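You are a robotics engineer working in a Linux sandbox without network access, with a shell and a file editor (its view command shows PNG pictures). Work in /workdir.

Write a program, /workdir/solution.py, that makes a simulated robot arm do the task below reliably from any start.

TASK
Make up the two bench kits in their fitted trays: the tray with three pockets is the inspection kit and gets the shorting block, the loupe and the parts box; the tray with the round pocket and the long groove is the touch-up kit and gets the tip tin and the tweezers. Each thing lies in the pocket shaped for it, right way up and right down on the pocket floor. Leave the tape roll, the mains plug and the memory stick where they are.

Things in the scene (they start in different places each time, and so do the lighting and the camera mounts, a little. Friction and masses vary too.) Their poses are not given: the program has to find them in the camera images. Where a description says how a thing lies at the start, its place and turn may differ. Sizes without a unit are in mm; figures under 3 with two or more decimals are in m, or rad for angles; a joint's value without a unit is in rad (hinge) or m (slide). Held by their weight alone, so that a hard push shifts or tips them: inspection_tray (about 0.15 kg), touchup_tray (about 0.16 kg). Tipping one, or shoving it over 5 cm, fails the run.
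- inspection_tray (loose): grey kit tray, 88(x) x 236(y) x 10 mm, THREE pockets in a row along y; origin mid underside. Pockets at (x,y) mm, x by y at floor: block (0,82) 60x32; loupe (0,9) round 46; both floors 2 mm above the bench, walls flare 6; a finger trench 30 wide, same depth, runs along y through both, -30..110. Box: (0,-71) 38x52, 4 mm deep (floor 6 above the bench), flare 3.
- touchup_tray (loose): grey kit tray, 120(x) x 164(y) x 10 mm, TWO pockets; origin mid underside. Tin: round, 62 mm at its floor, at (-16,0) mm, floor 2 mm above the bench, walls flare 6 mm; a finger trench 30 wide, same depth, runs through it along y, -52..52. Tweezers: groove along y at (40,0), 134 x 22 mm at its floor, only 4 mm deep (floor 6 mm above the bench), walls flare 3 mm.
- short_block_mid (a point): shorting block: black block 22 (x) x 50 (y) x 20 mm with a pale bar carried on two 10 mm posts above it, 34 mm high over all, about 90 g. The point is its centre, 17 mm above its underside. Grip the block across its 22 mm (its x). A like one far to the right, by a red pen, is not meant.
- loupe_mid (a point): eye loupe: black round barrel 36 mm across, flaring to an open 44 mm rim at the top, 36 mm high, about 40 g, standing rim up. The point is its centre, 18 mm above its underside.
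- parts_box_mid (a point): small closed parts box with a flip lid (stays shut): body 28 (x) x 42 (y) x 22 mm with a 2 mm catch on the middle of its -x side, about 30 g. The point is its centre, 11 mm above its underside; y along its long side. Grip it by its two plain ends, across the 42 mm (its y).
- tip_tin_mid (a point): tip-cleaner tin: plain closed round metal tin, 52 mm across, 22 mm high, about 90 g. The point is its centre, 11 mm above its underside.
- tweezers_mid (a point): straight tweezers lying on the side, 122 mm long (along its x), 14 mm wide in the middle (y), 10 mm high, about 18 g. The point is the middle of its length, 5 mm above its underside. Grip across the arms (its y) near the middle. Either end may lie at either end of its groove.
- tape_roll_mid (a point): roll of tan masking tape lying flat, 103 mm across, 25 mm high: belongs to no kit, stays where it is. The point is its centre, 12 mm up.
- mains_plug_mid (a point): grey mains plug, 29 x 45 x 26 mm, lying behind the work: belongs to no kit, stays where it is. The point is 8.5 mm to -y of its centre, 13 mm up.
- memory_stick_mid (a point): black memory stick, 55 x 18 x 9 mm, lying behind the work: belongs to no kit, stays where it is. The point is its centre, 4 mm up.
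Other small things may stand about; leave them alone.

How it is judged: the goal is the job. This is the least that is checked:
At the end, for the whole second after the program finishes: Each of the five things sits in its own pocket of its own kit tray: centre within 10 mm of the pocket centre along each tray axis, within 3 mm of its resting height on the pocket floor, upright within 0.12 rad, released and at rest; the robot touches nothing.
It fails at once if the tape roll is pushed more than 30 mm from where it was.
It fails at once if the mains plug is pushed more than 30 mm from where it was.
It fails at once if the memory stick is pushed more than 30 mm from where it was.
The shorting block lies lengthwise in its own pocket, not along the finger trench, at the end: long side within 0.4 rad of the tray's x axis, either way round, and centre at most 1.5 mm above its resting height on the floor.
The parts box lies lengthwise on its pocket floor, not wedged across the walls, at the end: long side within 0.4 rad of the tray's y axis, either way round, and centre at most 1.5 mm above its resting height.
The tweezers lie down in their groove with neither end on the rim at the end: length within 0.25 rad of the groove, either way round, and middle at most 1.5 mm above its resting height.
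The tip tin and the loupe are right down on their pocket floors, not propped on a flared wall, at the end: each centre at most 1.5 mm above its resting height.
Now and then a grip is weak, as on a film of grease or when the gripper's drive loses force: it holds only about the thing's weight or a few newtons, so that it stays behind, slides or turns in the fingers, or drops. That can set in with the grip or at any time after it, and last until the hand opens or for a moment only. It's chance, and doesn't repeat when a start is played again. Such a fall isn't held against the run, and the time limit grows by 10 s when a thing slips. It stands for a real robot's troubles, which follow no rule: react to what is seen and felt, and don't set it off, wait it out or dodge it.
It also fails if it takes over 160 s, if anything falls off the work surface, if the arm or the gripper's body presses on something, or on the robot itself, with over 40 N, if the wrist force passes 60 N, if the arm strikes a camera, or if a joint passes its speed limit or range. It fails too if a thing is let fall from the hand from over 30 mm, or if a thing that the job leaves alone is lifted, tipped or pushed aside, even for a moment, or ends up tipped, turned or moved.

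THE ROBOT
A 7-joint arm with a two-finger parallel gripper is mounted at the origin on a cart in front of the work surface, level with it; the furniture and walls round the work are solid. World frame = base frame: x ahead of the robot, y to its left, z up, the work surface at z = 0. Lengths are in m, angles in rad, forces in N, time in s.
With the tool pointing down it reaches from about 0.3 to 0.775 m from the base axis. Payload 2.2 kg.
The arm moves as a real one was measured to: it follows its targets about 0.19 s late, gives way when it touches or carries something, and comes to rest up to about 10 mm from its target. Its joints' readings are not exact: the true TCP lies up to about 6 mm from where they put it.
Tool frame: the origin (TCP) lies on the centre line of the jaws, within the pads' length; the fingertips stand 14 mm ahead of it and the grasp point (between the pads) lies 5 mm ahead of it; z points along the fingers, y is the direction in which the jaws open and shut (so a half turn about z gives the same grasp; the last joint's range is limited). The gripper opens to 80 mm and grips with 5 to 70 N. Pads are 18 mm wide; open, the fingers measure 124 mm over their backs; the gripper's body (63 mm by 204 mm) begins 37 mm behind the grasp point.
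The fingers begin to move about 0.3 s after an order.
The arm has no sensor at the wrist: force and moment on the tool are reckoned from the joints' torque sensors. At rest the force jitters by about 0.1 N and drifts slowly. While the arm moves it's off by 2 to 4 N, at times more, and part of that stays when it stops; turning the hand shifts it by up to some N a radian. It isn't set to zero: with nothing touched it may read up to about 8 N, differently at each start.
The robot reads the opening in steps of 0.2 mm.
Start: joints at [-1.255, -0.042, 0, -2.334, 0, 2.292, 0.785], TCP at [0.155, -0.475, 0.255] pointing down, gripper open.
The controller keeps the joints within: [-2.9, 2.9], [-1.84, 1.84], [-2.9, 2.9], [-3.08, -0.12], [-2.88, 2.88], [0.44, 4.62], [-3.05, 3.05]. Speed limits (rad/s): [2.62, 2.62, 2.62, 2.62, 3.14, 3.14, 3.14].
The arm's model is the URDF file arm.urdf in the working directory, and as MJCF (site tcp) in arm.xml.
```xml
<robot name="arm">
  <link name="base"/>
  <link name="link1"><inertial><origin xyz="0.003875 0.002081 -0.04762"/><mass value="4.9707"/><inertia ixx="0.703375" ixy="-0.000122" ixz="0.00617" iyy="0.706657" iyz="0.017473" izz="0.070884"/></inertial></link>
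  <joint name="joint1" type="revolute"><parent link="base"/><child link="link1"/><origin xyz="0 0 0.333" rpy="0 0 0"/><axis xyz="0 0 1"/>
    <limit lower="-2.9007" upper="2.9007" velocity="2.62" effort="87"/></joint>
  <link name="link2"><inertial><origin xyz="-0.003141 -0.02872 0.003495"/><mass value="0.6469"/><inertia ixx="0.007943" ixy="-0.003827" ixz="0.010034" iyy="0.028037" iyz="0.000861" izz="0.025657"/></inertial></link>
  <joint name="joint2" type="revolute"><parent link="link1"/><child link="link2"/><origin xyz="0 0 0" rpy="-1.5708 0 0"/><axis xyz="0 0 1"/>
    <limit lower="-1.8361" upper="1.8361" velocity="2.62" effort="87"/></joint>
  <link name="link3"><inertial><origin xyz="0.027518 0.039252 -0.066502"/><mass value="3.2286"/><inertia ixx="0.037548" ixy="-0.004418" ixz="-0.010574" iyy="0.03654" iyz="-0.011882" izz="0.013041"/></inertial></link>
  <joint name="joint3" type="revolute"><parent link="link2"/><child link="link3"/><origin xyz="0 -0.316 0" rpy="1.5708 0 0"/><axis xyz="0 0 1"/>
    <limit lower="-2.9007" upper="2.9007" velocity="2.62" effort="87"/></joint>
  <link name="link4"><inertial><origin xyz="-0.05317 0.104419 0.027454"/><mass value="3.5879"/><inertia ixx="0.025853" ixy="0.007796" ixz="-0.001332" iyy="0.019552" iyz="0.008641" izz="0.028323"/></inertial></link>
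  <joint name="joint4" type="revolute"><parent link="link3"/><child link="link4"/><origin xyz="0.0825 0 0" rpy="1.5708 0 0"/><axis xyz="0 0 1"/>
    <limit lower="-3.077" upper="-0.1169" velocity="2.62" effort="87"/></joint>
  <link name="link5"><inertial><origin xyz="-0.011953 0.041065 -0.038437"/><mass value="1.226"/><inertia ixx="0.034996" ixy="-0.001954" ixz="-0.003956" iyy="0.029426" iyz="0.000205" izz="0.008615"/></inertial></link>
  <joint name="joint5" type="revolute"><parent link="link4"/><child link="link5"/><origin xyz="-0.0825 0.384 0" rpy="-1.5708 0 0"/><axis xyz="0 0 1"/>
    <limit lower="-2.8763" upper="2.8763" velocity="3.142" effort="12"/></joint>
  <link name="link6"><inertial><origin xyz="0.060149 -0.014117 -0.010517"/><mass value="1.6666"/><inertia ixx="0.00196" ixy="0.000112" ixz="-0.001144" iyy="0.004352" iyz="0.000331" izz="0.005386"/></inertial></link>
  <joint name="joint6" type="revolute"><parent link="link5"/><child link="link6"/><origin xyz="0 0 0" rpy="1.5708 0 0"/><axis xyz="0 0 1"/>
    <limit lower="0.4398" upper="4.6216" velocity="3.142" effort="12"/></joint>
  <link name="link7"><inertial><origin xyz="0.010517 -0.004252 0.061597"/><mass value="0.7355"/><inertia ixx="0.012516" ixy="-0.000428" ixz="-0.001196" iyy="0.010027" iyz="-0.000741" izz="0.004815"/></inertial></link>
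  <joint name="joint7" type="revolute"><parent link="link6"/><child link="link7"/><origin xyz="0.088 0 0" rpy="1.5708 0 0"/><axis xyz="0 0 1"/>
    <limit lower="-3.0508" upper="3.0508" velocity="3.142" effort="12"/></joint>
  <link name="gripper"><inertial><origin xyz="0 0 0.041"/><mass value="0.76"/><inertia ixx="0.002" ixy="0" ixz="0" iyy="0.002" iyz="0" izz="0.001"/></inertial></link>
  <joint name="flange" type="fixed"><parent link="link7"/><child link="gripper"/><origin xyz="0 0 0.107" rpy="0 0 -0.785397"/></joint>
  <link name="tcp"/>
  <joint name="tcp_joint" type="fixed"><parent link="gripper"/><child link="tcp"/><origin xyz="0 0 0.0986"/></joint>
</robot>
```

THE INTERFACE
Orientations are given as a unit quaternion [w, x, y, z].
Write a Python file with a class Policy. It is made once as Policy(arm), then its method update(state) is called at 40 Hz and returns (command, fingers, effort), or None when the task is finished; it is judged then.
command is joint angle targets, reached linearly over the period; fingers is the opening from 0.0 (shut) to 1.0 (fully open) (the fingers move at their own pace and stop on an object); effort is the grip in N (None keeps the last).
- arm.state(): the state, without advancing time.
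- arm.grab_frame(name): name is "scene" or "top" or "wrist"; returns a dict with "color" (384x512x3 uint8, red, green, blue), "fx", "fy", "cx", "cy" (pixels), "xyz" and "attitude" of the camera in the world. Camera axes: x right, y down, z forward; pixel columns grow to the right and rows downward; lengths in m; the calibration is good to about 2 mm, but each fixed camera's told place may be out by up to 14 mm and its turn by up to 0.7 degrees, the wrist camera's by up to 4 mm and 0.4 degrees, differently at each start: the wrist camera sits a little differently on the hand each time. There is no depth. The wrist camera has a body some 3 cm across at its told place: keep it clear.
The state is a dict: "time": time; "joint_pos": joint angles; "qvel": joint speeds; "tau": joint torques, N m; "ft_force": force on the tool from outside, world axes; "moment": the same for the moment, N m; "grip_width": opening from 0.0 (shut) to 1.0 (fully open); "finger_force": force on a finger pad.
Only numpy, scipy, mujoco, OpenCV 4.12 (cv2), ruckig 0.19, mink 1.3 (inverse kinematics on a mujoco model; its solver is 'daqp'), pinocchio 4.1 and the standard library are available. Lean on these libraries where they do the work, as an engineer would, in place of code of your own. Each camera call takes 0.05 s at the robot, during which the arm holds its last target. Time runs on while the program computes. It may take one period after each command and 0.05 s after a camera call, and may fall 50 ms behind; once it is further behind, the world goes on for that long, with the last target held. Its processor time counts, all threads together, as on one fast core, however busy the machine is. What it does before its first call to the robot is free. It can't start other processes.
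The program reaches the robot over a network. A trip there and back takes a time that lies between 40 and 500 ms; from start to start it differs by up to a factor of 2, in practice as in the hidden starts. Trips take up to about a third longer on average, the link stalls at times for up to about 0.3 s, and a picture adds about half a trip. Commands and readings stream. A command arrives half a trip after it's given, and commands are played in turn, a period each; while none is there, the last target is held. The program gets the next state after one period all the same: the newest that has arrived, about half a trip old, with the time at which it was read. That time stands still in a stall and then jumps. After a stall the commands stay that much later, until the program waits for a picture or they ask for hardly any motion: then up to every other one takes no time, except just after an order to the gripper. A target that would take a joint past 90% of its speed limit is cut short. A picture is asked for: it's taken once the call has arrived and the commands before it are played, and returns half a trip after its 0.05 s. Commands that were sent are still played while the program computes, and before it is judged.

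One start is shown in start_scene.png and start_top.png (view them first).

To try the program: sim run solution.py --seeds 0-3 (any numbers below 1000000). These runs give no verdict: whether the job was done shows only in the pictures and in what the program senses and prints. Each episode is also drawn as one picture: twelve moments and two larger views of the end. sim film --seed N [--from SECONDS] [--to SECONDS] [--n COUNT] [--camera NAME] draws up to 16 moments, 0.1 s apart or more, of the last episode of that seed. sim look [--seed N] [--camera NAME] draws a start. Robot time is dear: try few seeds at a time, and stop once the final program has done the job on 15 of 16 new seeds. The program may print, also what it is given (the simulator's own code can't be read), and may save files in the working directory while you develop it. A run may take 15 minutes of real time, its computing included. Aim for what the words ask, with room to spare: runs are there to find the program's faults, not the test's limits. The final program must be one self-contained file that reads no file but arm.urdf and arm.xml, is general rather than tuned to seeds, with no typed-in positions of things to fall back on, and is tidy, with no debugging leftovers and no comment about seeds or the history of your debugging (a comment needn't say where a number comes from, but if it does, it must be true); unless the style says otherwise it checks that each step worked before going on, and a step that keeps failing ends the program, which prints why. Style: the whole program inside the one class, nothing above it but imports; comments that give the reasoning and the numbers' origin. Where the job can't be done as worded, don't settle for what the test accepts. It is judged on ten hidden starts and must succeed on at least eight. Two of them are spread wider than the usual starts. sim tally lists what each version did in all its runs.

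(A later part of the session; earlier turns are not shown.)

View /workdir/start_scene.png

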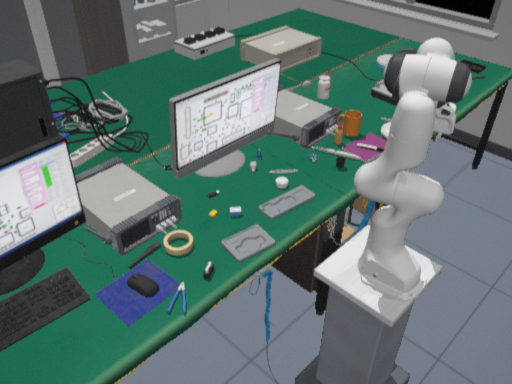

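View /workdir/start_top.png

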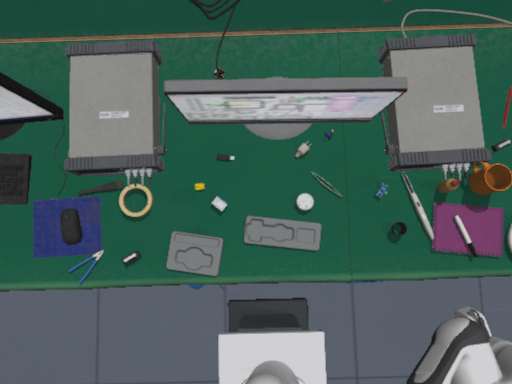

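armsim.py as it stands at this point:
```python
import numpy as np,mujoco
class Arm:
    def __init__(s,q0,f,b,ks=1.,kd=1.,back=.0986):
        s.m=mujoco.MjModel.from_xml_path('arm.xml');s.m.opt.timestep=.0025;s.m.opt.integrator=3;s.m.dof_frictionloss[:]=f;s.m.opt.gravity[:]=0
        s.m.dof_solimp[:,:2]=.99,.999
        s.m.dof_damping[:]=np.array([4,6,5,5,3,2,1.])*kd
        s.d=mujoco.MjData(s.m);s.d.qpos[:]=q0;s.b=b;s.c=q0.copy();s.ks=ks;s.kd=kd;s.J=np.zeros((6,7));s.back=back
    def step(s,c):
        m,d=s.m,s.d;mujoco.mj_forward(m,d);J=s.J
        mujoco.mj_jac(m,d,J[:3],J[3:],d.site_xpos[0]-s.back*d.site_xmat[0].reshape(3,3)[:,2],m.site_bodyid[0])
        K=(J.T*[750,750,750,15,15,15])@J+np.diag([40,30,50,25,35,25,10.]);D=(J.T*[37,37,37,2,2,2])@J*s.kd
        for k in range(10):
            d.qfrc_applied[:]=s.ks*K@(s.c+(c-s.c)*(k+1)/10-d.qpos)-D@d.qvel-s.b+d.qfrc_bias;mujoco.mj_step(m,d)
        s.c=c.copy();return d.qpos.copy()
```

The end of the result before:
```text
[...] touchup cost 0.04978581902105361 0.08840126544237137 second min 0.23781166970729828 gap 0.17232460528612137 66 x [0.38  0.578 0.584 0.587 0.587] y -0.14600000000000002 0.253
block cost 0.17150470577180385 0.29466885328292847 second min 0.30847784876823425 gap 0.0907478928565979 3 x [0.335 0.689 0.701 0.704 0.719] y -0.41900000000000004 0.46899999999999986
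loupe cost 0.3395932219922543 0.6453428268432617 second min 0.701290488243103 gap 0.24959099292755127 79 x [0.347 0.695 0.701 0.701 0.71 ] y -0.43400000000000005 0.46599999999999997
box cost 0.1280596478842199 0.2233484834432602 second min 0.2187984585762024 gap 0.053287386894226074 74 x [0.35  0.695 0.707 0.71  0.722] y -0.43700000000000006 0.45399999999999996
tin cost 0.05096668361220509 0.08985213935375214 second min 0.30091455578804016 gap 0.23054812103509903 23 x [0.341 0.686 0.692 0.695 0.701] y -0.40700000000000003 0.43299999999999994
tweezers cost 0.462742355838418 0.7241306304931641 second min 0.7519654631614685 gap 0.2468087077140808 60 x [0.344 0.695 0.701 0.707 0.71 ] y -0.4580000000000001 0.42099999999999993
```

```bash
cd /workdir; cat > core.py <<'E'
import numpy as np, mujoco, mink, ruckig
from scipy.spatial.transform import Rotation
class Core:
    DT=.025
    KQ=np.array([40,30,50,25,35,25,10.]);KX=np.array([750,750,750,15,15,15.])
    DQ=np.array([4,6,5,5,3,2,1.]);DX=np.array([37,37,37,2,2,2.])
    FR=np.array([.45,1.5,.45,.9,.5,.75,.3]);BIAS=np.array([.05,.4,-.1,-.83,0,-.03,0])
    def __init__(s,arm):
        s.m=mujoco.MjModel.from_xml_path('arm.xml'); s.cfg=mink.Configuration(s.m); s.d=mujoco.MjData(s.m)
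        s.task=mink.FrameTask('tcp','site',1.0,1.0); s.post=mink.PostureTask(s.m,cost=np.array([0,0,.01,0,0,0,0]))
        s.post.set_target(np.zeros(7))
        s.arm=arm; s.log=[]; s.fr=[]; s.g=s.run(); s.fing=1.0; s.eff=20; s.q=None
    def rot(s,p): return (Rotation.from_rotvec([p[4],p[5],0])*Rotation.from_euler('xz',[np.pi,p[3]])).as_matrix()
    def fk(s,q):
        s.d.qpos[:]=q;mujoco.mj_kinematics(s.m,s.d);return s.d.site_xpos[0].copy(),s.d.site_xmat[0].reshape(3,3).copy()
    def ik(s,p):
        s.task.set_target(mink.SE3.from_rotation_and_translation(mink.SO3.from_matrix(s.rot(p)),p[:3]))
        for i in range(2):
            s.cfg.integrate_inplace(mink.solve_ik(s.cfg,[s.task,s.post],1.0,'daqp',damping=1e-6,limits=[]),1.0)
        return s.cfg.q.copy()
    def springs(s,q):
        s.d.qpos[:]=q;mujoco.mj_forward(s.m,s.d);J=np.zeros((6,7));b=s.m.site_bodyid[0]
        mujoco.mj_jacBody(s.m,s.d,J[:3],J[3:],b)
        return (J.T*s.KX)@J+np.diag(s.KQ),(J.T*s.DX)@J+np.diag(s.DQ)
    def command(s):
        v=(s.q-s.q0)/s.DT;a=(v-s.v0)/s.DT;s.q0,s.v0=s.q,v
        K,D=s.springs(s.q);Ma=np.zeros(7);mujoco.mj_mulM(s.m,s.d,Ma,a)
        s.side=np.clip(s.side+np.clip(v*s.DT/.0005,-.5,.5),-1,1)
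        return s.q+np.linalg.solve(K,Ma+D@v+s.FR*s.side+s.BIAS+s.trim)
    def move(s,p,v=0.4):
        i=ruckig.InputParameter(6); i.current_position=list(s.p); i.target_position=list(p)
        i.max_velocity=[v,v,v,1.6,.7,.7]; i.max_acceleration=[1,1,1,4,2,2]; i.max_jerk=[5,5,5,20,10,10]
        i.synchronization=ruckig.Synchronization.Phase
        t=ruckig.Trajectory(6); ruckig.Ruckig(6).calculate(i,t);s.trim*=0
        for k in range(1,int(t.duration*40)+2):
            s.p=np.array(t.at_time(min(k/40,t.duration))[0]); s.q=s.ik(s.p); yield
    def hold(s,t):
        for i in range(int(t*40)): yield
    def err(s): return s.fk(s.st['joint_pos'])[0]-s.p[:3]
    def correct(s):
        e=s.q-s.st['joint_pos'];K,_=s.springs(s.q)
        now=K@e+s.FR*s.side+s.trim
        want=np.clip(e/.001,-1,1)
        new=np.where(abs(want)<1,now,want*np.maximum(want*now,s.FR*.9))
        s.side=np.clip(new/s.FR,-1,1);s.trim=new-s.FR*s.side
    def update(s,st):
        s.st=st
        if s.q is None:
            s.q=s.q0=st['joint_pos'].copy();s.v0=np.zeros(7);s.side=np.zeros(7);s.trim=np.zeros(7); s.cfg.update(s.q)
            t,R=s.fk(s.q);s.p=np.r_[t,np.arctan2(R[1,0],R[0,0]),0,0]
        try: next(s.g)
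        except StopIteration: return None
        c=s.command()
        s.log.append((st,c,s.p.copy(),s.fing))
        return c,s.fing,s.eff
E
cat > t4.py <<'E'
from core import *
from armsim import Arm
np.set_printoptions(precision=1,suppress=True,linewidth=200)
class P(Core):
    def run(s):
        r=np.random.default_rng(0);E=[]
        for k in range(12):
            p=np.r_[r.uniform(.35,.7),r.uniform(-.4,.4),.1,r.uniform(-1,1),0,0]
            for q,v in ((p,.4),(p+[.008,-.005,-.05,0.1,0,0],.2),(p+[.008,-.005,-.09,0.1,0,0],.1)):
                yield from s.move(q,v);yield from s.hold(.4);e=[s.err()]
                for i in range(2): s.correct();yield from s.hold(.7);e.append(s.err())
                E.append(np.ravel(e)*1e3)
            yield from s.move(p)
        E=np.array(E).reshape(12,3,9);print(np.sqrt((E**2).mean(0)),abs(E).max((0,1)))
for k in (1,.7,1.3):
    q0=np.array([-1.255,-0.042,0,-2.334,0,2.292,0.785]);a=Arm(q0,k*np.array([.5,1.68,.515,.91,.58,.8,.32]),np.array([.056,.4,-.09,-.82,0,0,0]),kd=1.1);p=P(None);H=[q0]*8;vm=0
    while True:
        o=p.update({'joint_pos':H[-8]})
        if o is None:break
        vm=np.maximum(vm,abs(o[0]-a.c)*40);H.append(a.step(o[0]))
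    print(vm)
E
python t4.py
```

```text
[[0.2 0.1 0.4 0.1 0.1 0.1 0.1 0.1 0.1]
 [0.1 0.1 0.3 0.1 0.1 0.1 0.2 0.1 0. ]
 [0.1 0.1 0.3 0.1 0.1 0.1 0.2 0.1 0. ]] [0.3 0.2 0.4 0.2 0.2 0.3 0.3 0.2 0.2]
[1.  0.9 0.1 1.4 0.3 1.7 2.2]
[[0.6 0.5 0.7 0.5 0.3 0.5 0.4 0.2 0.4]
 [1.9 0.7 1.1 1.2 0.3 0.8 0.9 0.4 0.7]
 [1.7 0.6 1.1 1.1 0.3 0.8 0.9 0.3 0.7]] [2.2 1.1 1.6 1.3 0.6 1.  1.  0.8 0.9]
[1.  1.8 0.7 2.9 0.3 2.3 2.2]
[[1.  0.6 1.2 0.3 0.1 0.5 0.1 0.2 0.3]
 [1.7 0.6 1.7 0.4 0.1 0.1 0.1 0.1 0.1]
 [1.7 0.6 1.8 0.3 0.2 0.1 0.1 0.2 0.1]] [2.  1.1 2.  0.7 0.4 1.5 0.2 0.3 0.7]
[1.  1.4 0.1 1.4 0.3 1.6 2.2]
```

```bash
cd /workdir; cat > probe2.py <<'E'
import sys;sys.path.insert(0,'/workdir')
from core import *
import pickle,os
np.set_printoptions(precision=1,suppress=True,linewidth=200)
class Policy(Core):
    def snap(s,n):
        f=s.arm.grab_frame(n); f['name']=n; f['st']=s.arm.state(); f['p']=s.p.copy(); s.fr.append(f)
    def go(s,p,v=.35):
        yield from s.move(np.r_[p,np.zeros(6-len(p))],v);yield from s.hold(.5);e=s.err();s.correct();yield from s.hold(.7);print(np.array(p)*100,e*1e3,s.err()*1e3,(s.q-s.st['joint_pos'])*1e3,s.st['ft_force']);s.snap('wrist')
    def run(s):
        R=np.load('/workdir/looks/R.npy')[0]
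        s.snap('top')
        x,y,a=R[6,2:];a=(a+1.57)%np.pi-1.57
        for p in [(x,y,.1,a),(x,y,.045,a),(x,y,.1,a+1.57),
           (R[1,2],R[1,3],.16,0),(R[1,2],R[1,3],.16,1.57),(R[1,2],R[1,3],.16,3.0),
           (R[4,2],R[4,3],.1,R[4,4]-1.57),(R[4,2],R[4,3],.06,R[4,4]),
           (R[3,2]-.005,R[3,3],.1,0),(R[3,2]-.005,R[3,3]-.07,.07,1.57,.5,0),
           (R[2,2]-.03,R[2,3],.1,R[2,4]-1.57),(R[2,2]-.03,R[2,3]-.03,.1,R[2,4]),
           (R[0,2],R[0,3],.16,0),(R[5,2],R[5,3],.1,0),
           (.5,.22,.15,0,0,-1.1),(.6,.12,.3,0,0,-1.3),(.6,-.25,.3,0,0,-1.3),(.52,-.33,.15,0,0,-1.1),(.62,-.05,.15,0,0,-.9)]:
            yield from s.go(p)
        pickle.dump((s.log,s.fr),open('data/p2.pkl','wb'))
E
cat > t5.py <<'E'
import probe2,numpy as np
from armsim import Arm
q0=np.array([-1.255,-0.042,0,-2.334,0,2.292,0.785]);a=Arm(q0,np.array([.5,1.68,.515,.91,.58,.8,.32]),np.array([.056,.4,-.09,-.82,0,0,0]),kd=1.1);p=probe2.Policy(None);p.snap=lambda n:0;H=[q0]*8;vm=0
while True:
    o=p.update({'joint_pos':H[-8],'ft_force':0})
    if o is None:break
    vm=np.maximum(vm,abs(o[0]-a.c)*40);H.append(a.step(o[0]))
print(vm,np.min(H,0),np.max(H,0))
E
python t5.py | tail -1; sim run probe2.py --seeds 0; python -c "
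import pickle,cv2,numpy as np
log,fr=pickle.load(open('data/p2.pkl','rb'))
w=[f['color'][...,::-1] for f in fr[1:]+fr[:1]]
cv2.imwrite('m.png',np.vstack([np.hstack(w[4*r:4*r+4]) for r in range(5)]))"
```

View /workdir/m.png

```text
[ 2.8  1.5  1.7  1.1 49.7  2.9 57.3] [-1.3 -0.  -0.  -2.5 -2.9  2.2 -2.2] [ 0.7  0.7  0.1 -1.7  0.6  2.9  3.1]
seed 0: ran (57.47 s)
  peaks (forces smoothed over 0.04 s; joint_speed as a share of its limit): {'wrist_N': 1.92, 'joint_speed': 0.72}
  printed:
    [ 45.2 -38.   10.  -41.9] [1.9 2.2 0.6] [ 0.3  0.5 -0.3] [-3.9 -0.4  2.7  0.7 -0.  -1.8 -2.5] [-1.5  2.4 -6.6]
    [ 45.2 -38.    4.5 -41.9] [0.4 0.3 0.8] [ 1.4  1.6 -0.3] [-3.6 -0.5  0.   0.4 -0.  -1.8 -2.5] [-2.6  2.5 -4.9]
    [ 45.2 -38.   10.  115.1] [1.9 1.4 0. ] [-0.3  1.2 -0.5] [-0.9  0.3 -0.3  1.2 -0.   2.4 -2.3] [-1.  -2.8 -6.4]
    [47.6 -1.1 16.   0. ] [ 2.  -0.9 -0.6] [0.7 0.1 1.1] [ 0.1  1.4 -0.2 -1.3 -0.   0.8 -0.8] [-3.4  0.8 -4.1]
    [ 47.6  -1.1  16.  157. ] [1.  0.  1.2] [0.3 0.1 0.6] [ 0.1  1.1 -0.3  0.1  0.  -0.9 -1. ] [-0.1 -5.8 -5.5]
    [ 47.6  -1.1  16.  300. ] [ 0.1  0.1 -0.1] [ 0.1  0.1 -0.2] [ 0.1 -0.4 -0.3  0.1 -0.  -0.9 -1. ] [ 6.6 -3.1 -5.9]
    [ 57.8 -16.1  10.  -78.5] [ 0.2  1.8 -0.1] [0.1 0.5 0.1] [-0.7  0.3 -0.2  0.2 -0.   0.1 -2.2] [-0.8  3.5 -5.3]
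    [ 57.8 -16.1   6.   78.5] [0.5 0.5 1.2] [ 0.1  0.6 -0.1] [-0.7 -0.  -0.3  0.2 -0.  -0.5 -1.5] [-3.1 -3.  -6.5]
    [63.9 -0.2 10.   0. ] [-0.2  0.4  0.3] [0.  0.4 0. ] [-1.7  0.   1.1 -0.  -0.   0.  -1.5] [-4.2 -0.5 -4.1]
    [ 63.9  -7.2   7.  157.   50.    0. ] [-0.4  1.4  1.1] [ 0.6 -0.1 -0.3] [ 1.4 -2.5 -1.1 -3.3 -0.4  1.3 -0.9] [-1.5 -3.4 -7.5]
    [ 64.1  16.9  10.  -78.5] [-0.9 -0.4  0.2] [ 0.  -0.6  0.7] [ 0.9  1.3  0.   0.1 -0.4  2.  -0.8] [-0.7  3.1 -4.1]
    [64.1 13.9 10.  78.5] [0.5 0.9 0.6] [-0.1  0.2 -0.1] [-0.4  0.8  0.   2.5  0.3 -4.3 -1.9] [-2.6 -2.4 -5.1]
    [55.7 22.6 16.   0. ] [ 0.8 -0.6 -0.4] [ 0.6 -0.6 -0.3] [ 1.1 -0.8  0.1 -0.1  0.3 -1.9  0.1] [-1.8  0.2 -6.3]
    [43.7 40.  10.   0. ] [-0.  -1.   0.6] [ 0.4 -0.7  0.1] [1.  0.4 0.2 0.1 0.3 1.1 1.1] [-3.   2.5 -5. ]
    [  50.   22.   15.    0.    0. -110.] [0.4 1.8 0.9] [-1.5 -0.2  0.7] [  2.7   5.8   0.2  12.7  65.6   9.6 557.3] [ 0.  -1.9 -9.8]
    [  60.   12.   30.    0.    0. -130.] [-1.7  3.5 -4.1] [1.5 1.1 1.9] [  2.4  -0.6   0.4  -2.6  97.2   1.1 588.2] [  0.1  -2.  -10.4]
    [  60.  -25.   30.    0.    0. -130.] [-1.5  7.   8.3] [ -8.  -43.1  11.3] [   37.3    -3.6   -46.8    -5.5 -1083.2     8.7  1467.2] [ 0.5 -1.2 -9.7]
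    [  52.  -33.   15.    0.    0. -110.] [ -1.3 -58.9  44.6] [-25.4 -82.4  19.4] [    7.     -6.7    -1.1    -8.8 -1269.7    31.3  1414.5] [ 0.2 -0.4 -8.1]
    [ 62.  -5.  15.   0.   0. -90.] [ -2.3 -13.7   0.3] [ 3.2 30.5 -2. ] [ -15.4   -9.     2.9   -9.9 -524.8   -8.  1094.4] [-1.8 -2.1 -9.1]
seed 0 drawn, picture: /workdir/pics/film_3_0.png
1 run
```

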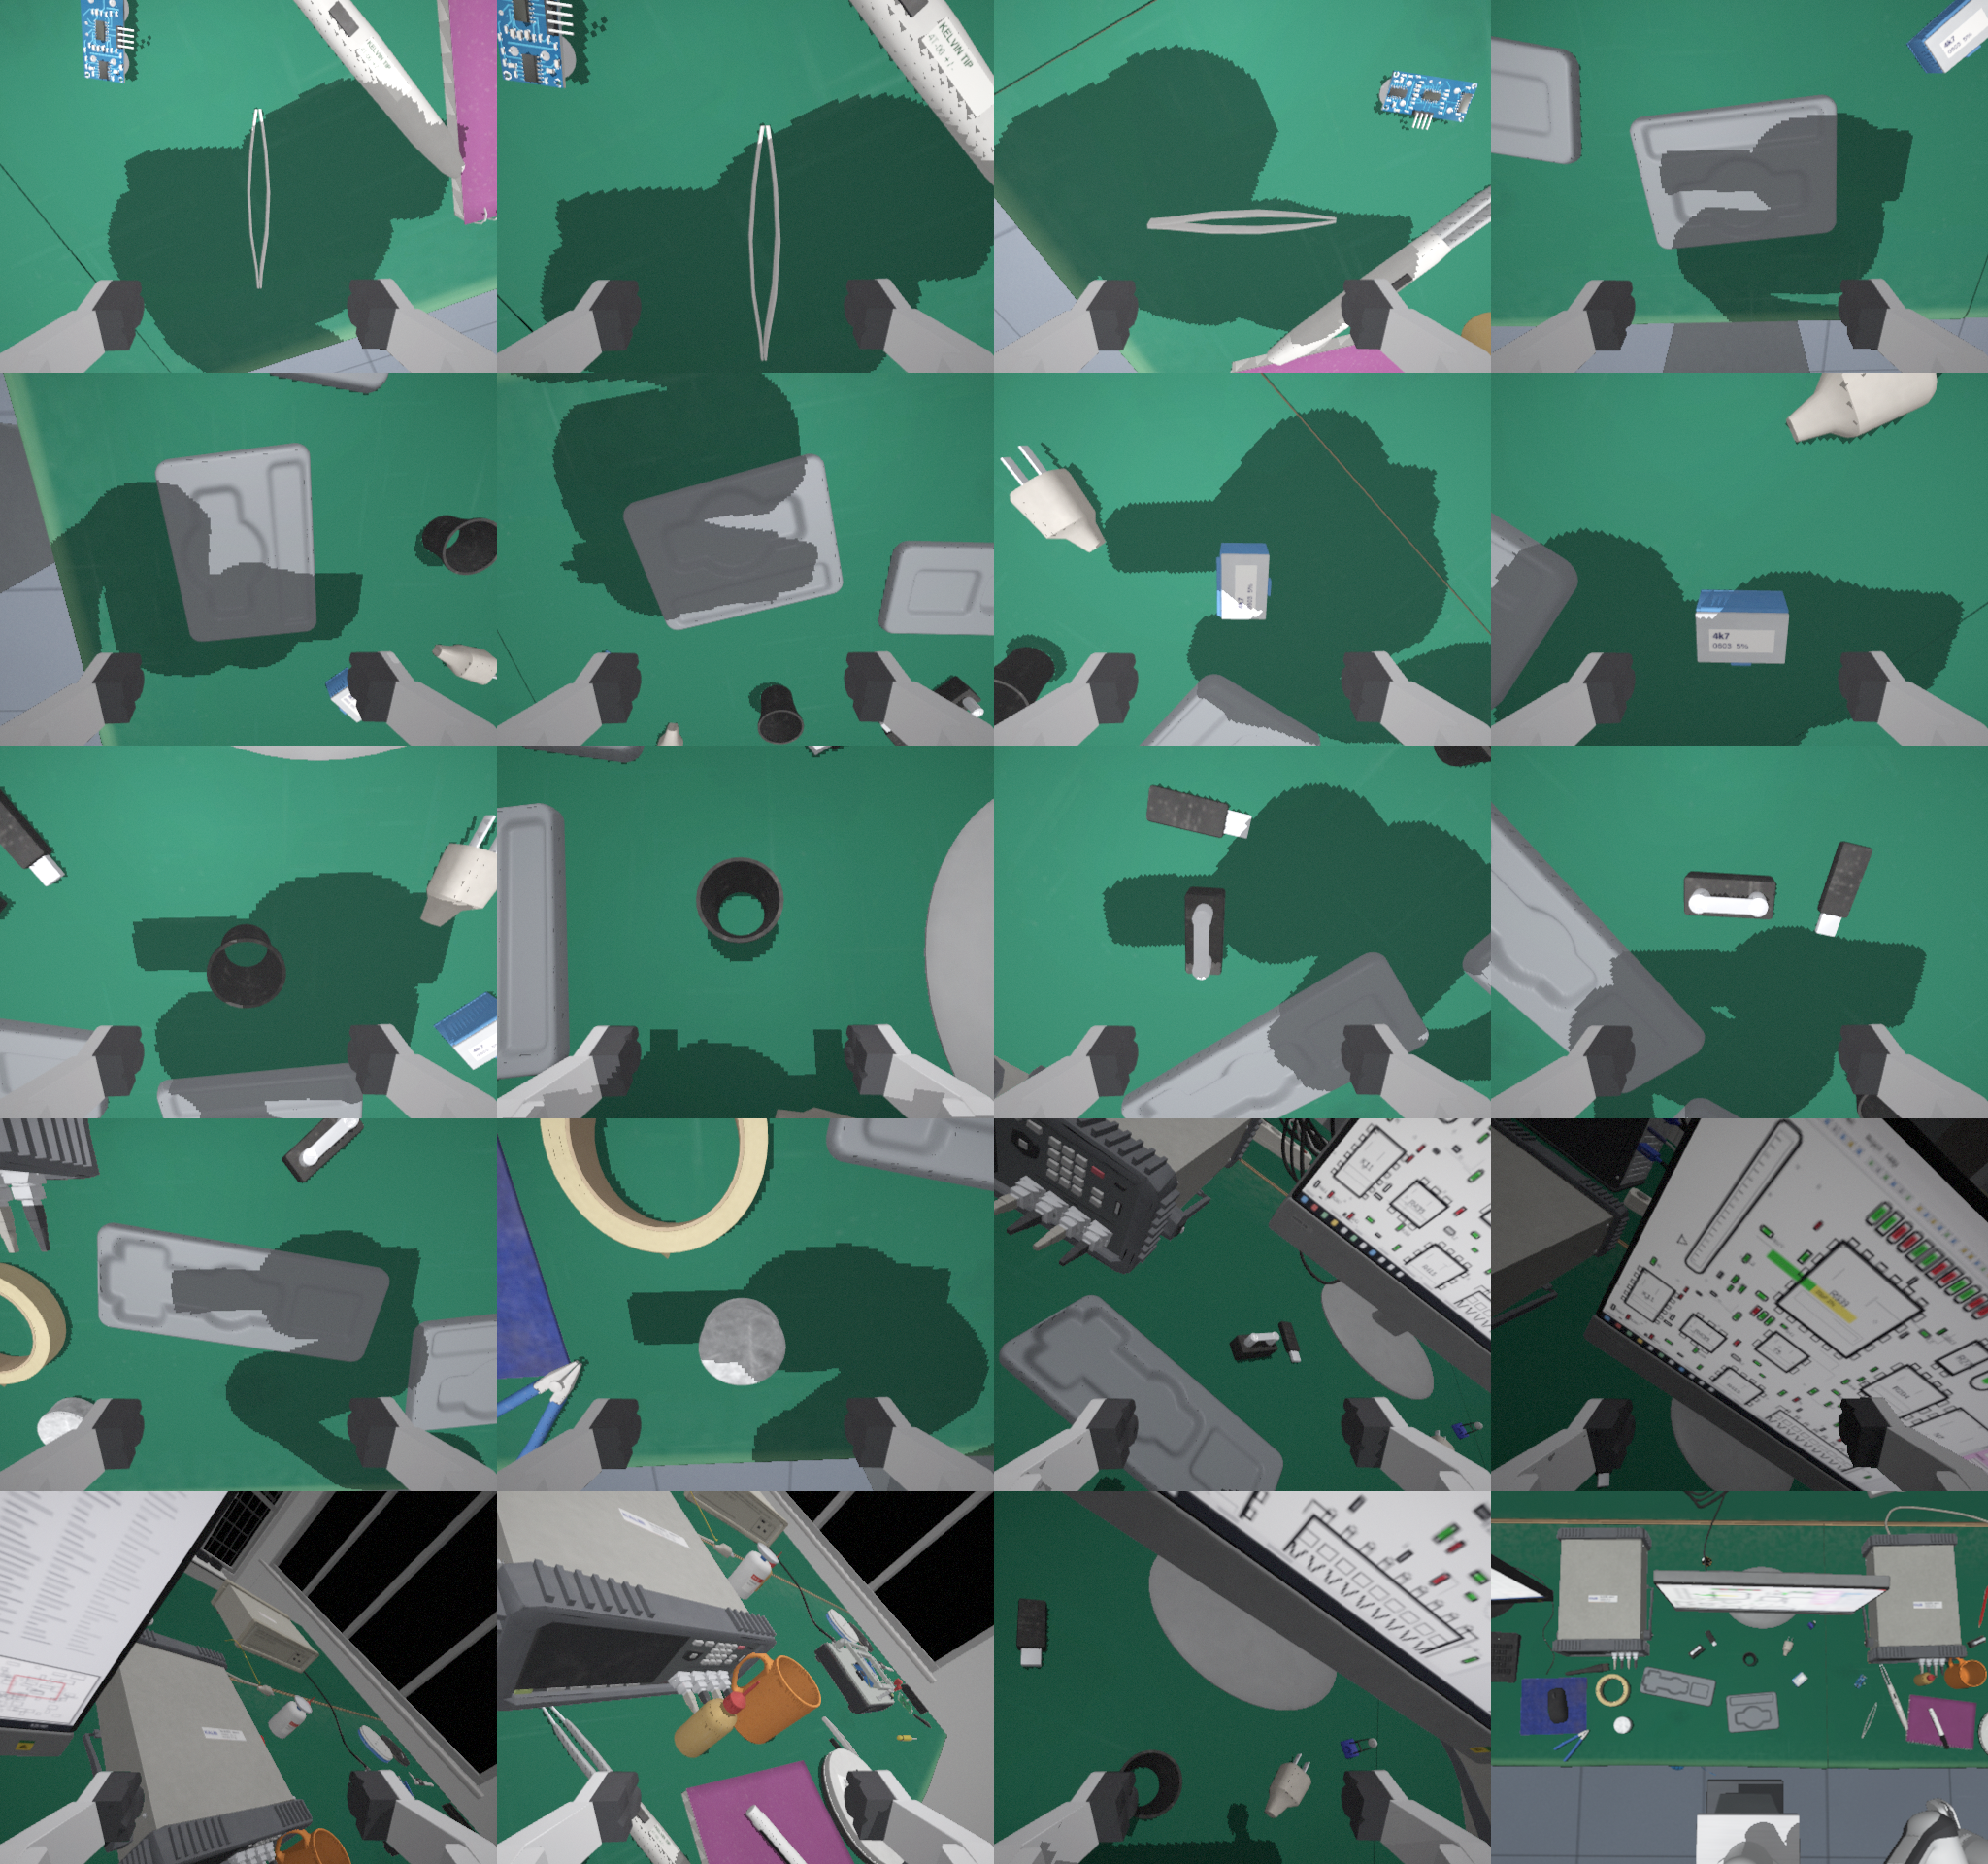

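```bash
cd /workdir; python -c "
import pickle,cv2,numpy as np
log,fr=pickle.load(open('data/p2.pkl','rb'))
def z(i,u,v,w=120,k=4,g=1):
    im=fr[i]['color'][v:v+w,u:u+w,::-1];im=(255*(im/255)**g).astype('u1');o=cv2.resize(im,None,fx=k,fy=k,interpolation=cv2.INTER_CUBIC)
    cv2.putText(o,f'{i} {u},{v} x{k}',(5,15),0,.5,(0,255,255));return o
rows=[[z(4,60,264,g=.6),z(4,340,264,g=.6),z(3,150,170),z(3,250,170)],
[z(7,200,150),z(8,200,200),z(5,400,120,g=.5),z(6,230,264,g=.5)],
[z(11,160,130,g=.6),z(12,190,100,g=.6),z(15,220,170,g=.6),z(9,195,165,g=.5)],
[z(15,250,50,g=.7),z(16,60,160,g=.7),z(17,0,190,g=.7),z(19,392,180,g=.7)]]
cv2.imwrite('m.png',np.vstack([np.hstack(r) for r in rows]))"
```

View /workdir/m.png

```text
Traceback (most recent call last):
  File "<string>", line 11, in <module>
    cv2.imwrite('m.png',np.vstack([np.hstack(r) for r in rows]))
                        ~~~~~~~~~^^^^^^^^^^^^^^^^^^^^^^^^^^^^^^
ValueError: all the input array dimensions except for the concatenation axis must match exactly, but along dimension 1, the array at index 0 has size 1920 and the array at index 1 has size 1888
```

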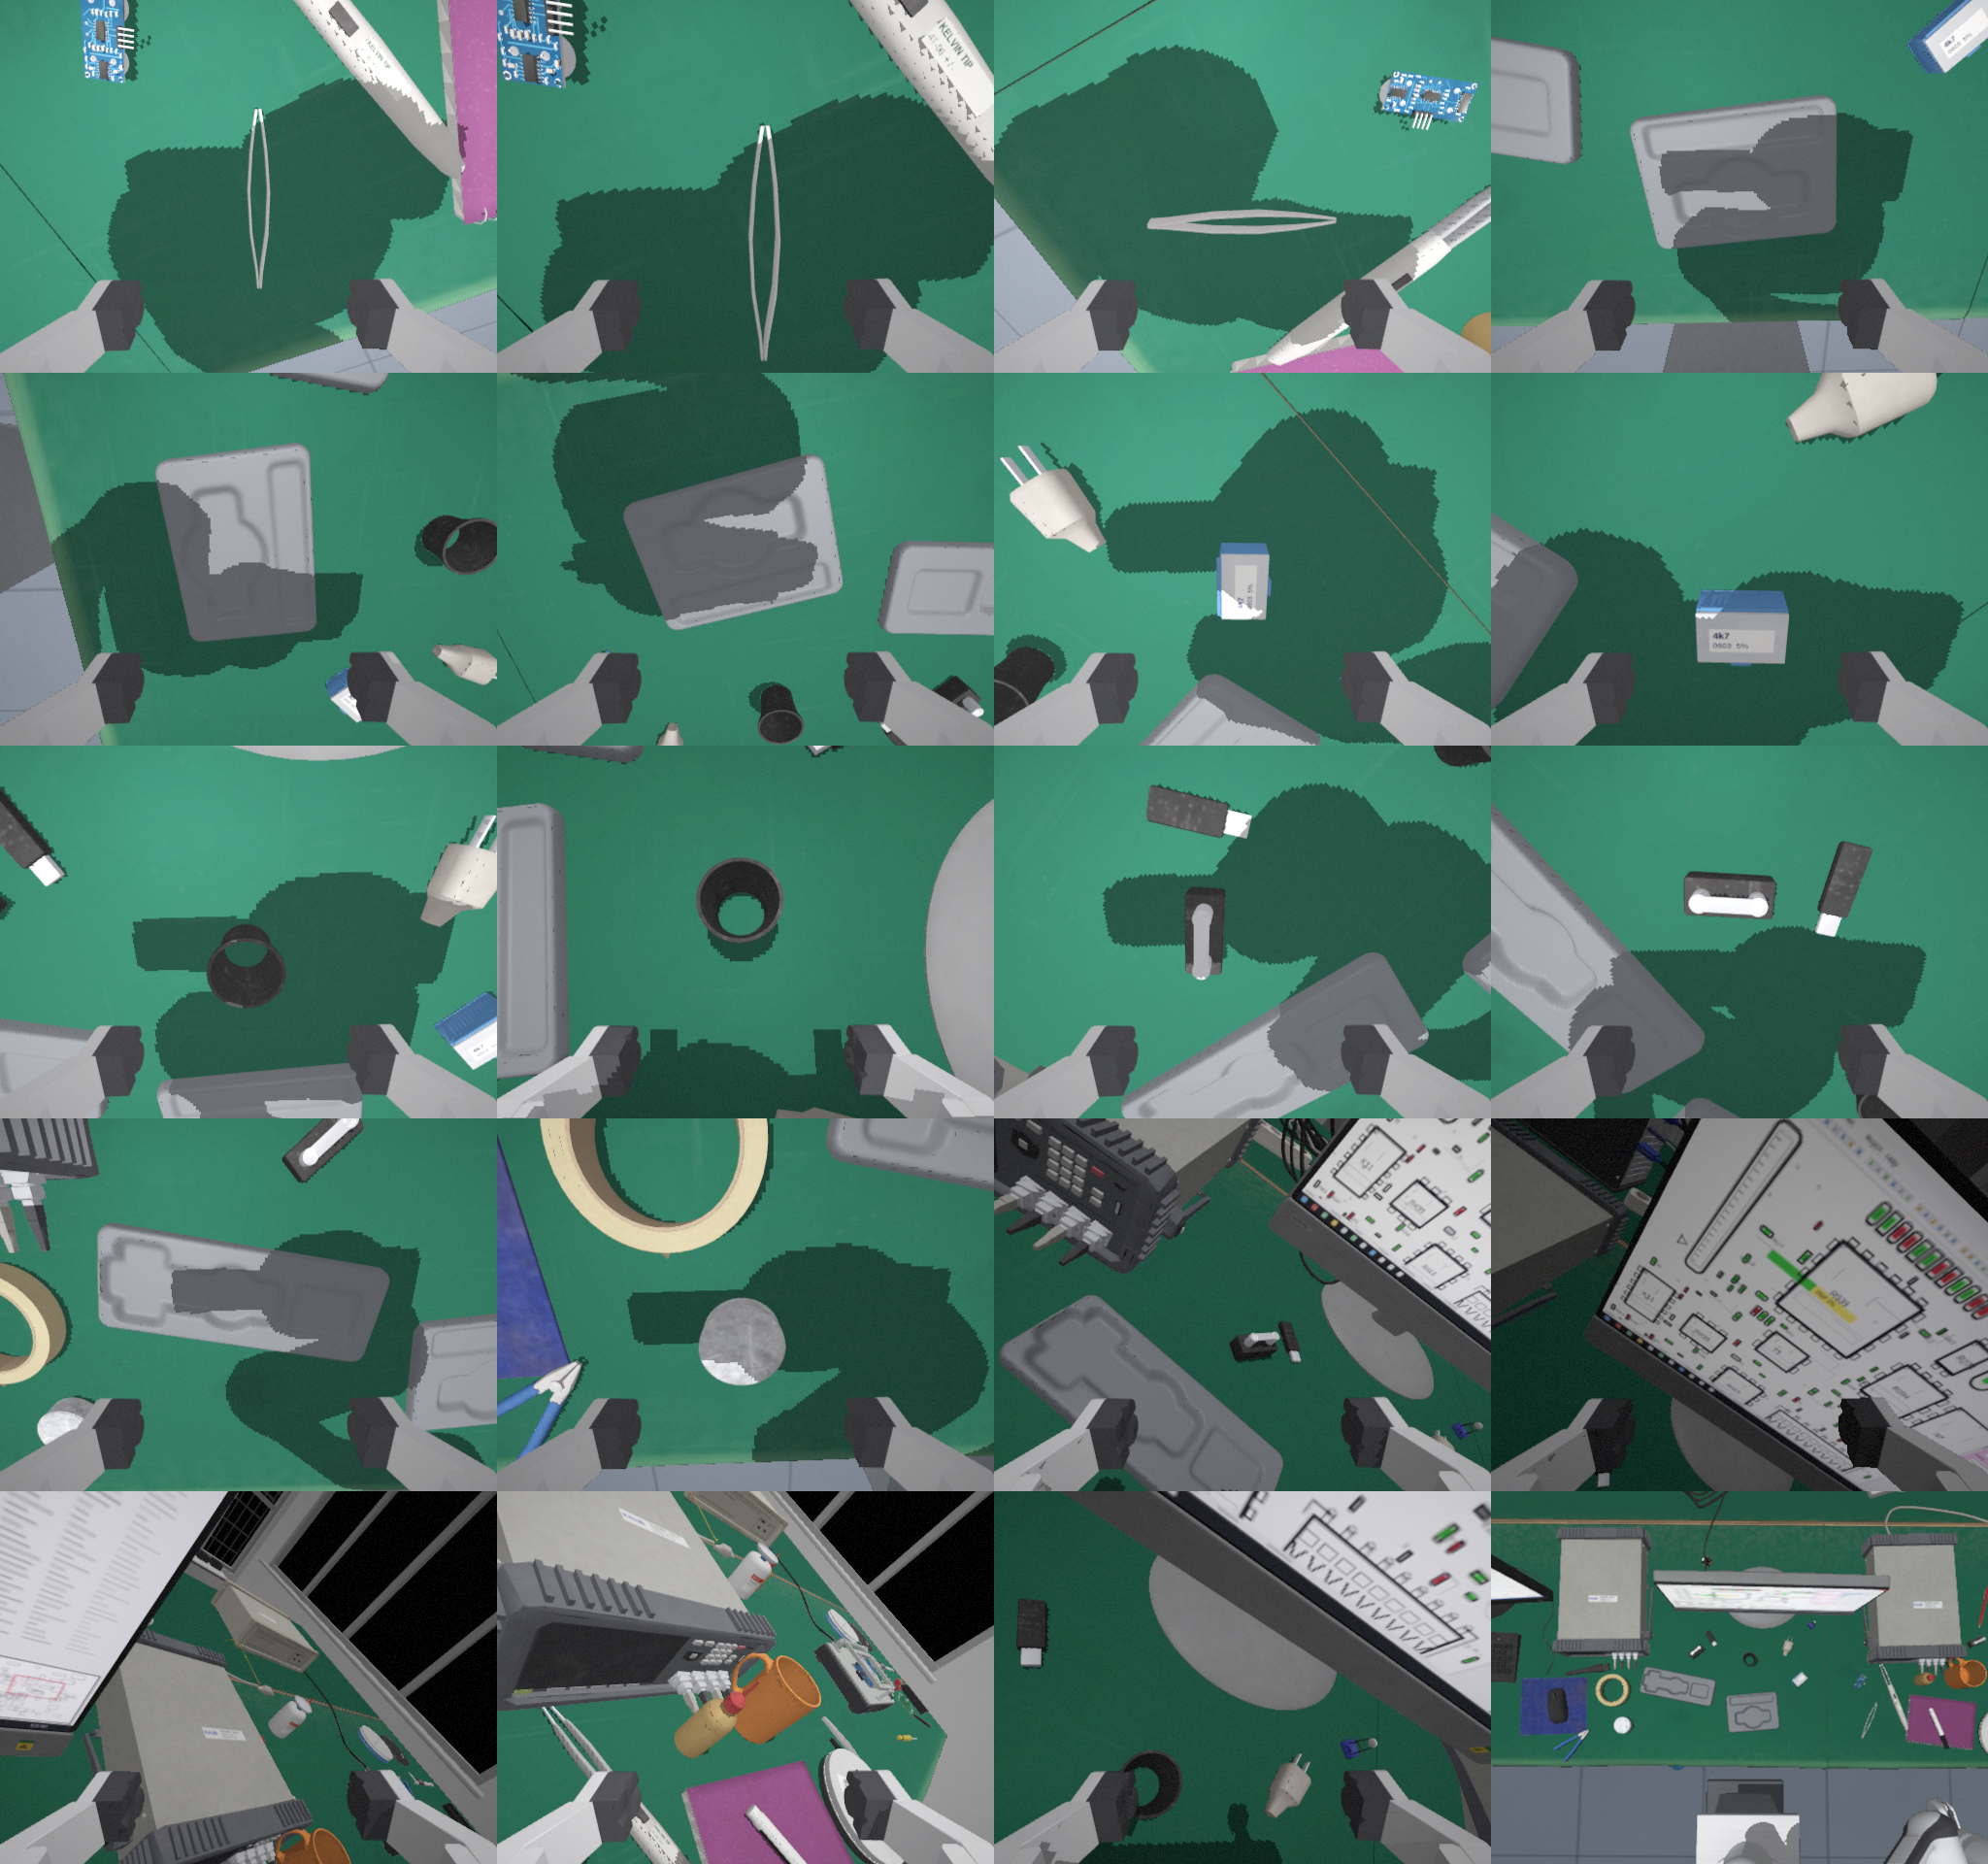

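```bash
cd /workdir; python -c "
import pickle,cv2,numpy as np
log,fr=pickle.load(open('data/p2.pkl','rb'))
def z(i,u,v,w=120,k=4,g=1):
    im=fr[i]['color'][v:v+w,u:u+w,::-1];im=(255*(im/255)**g).astype('u1');o=cv2.resize(im,None,fx=k,fy=k,interpolation=cv2.INTER_CUBIC)
    cv2.putText(o,f'{i} {u},{v} x{k}',(5,15),0,.5,(0,255,255));return o
rows=[[z(8,60,264,g=.6),z(8,340,264,g=.6),z(3,150,170),z(3,250,170)],
[z(7,200,150),z(8,200,200),z(5,392,120,g=.5),z(6,230,264,g=.5)],
[z(11,160,130,g=.6),z(12,190,100,g=.6),z(15,220,170,g=.6),z(9,195,165,g=.5)],
[z(15,250,50,g=.7),z(16,60,160,g=.7),z(17,0,190,g=.7),z(19,392,180,g=.7)]]
cv2.imwrite('m.png',np.vstack([np.hstack(r) for r in rows]))"
```

View /workdir/m.png

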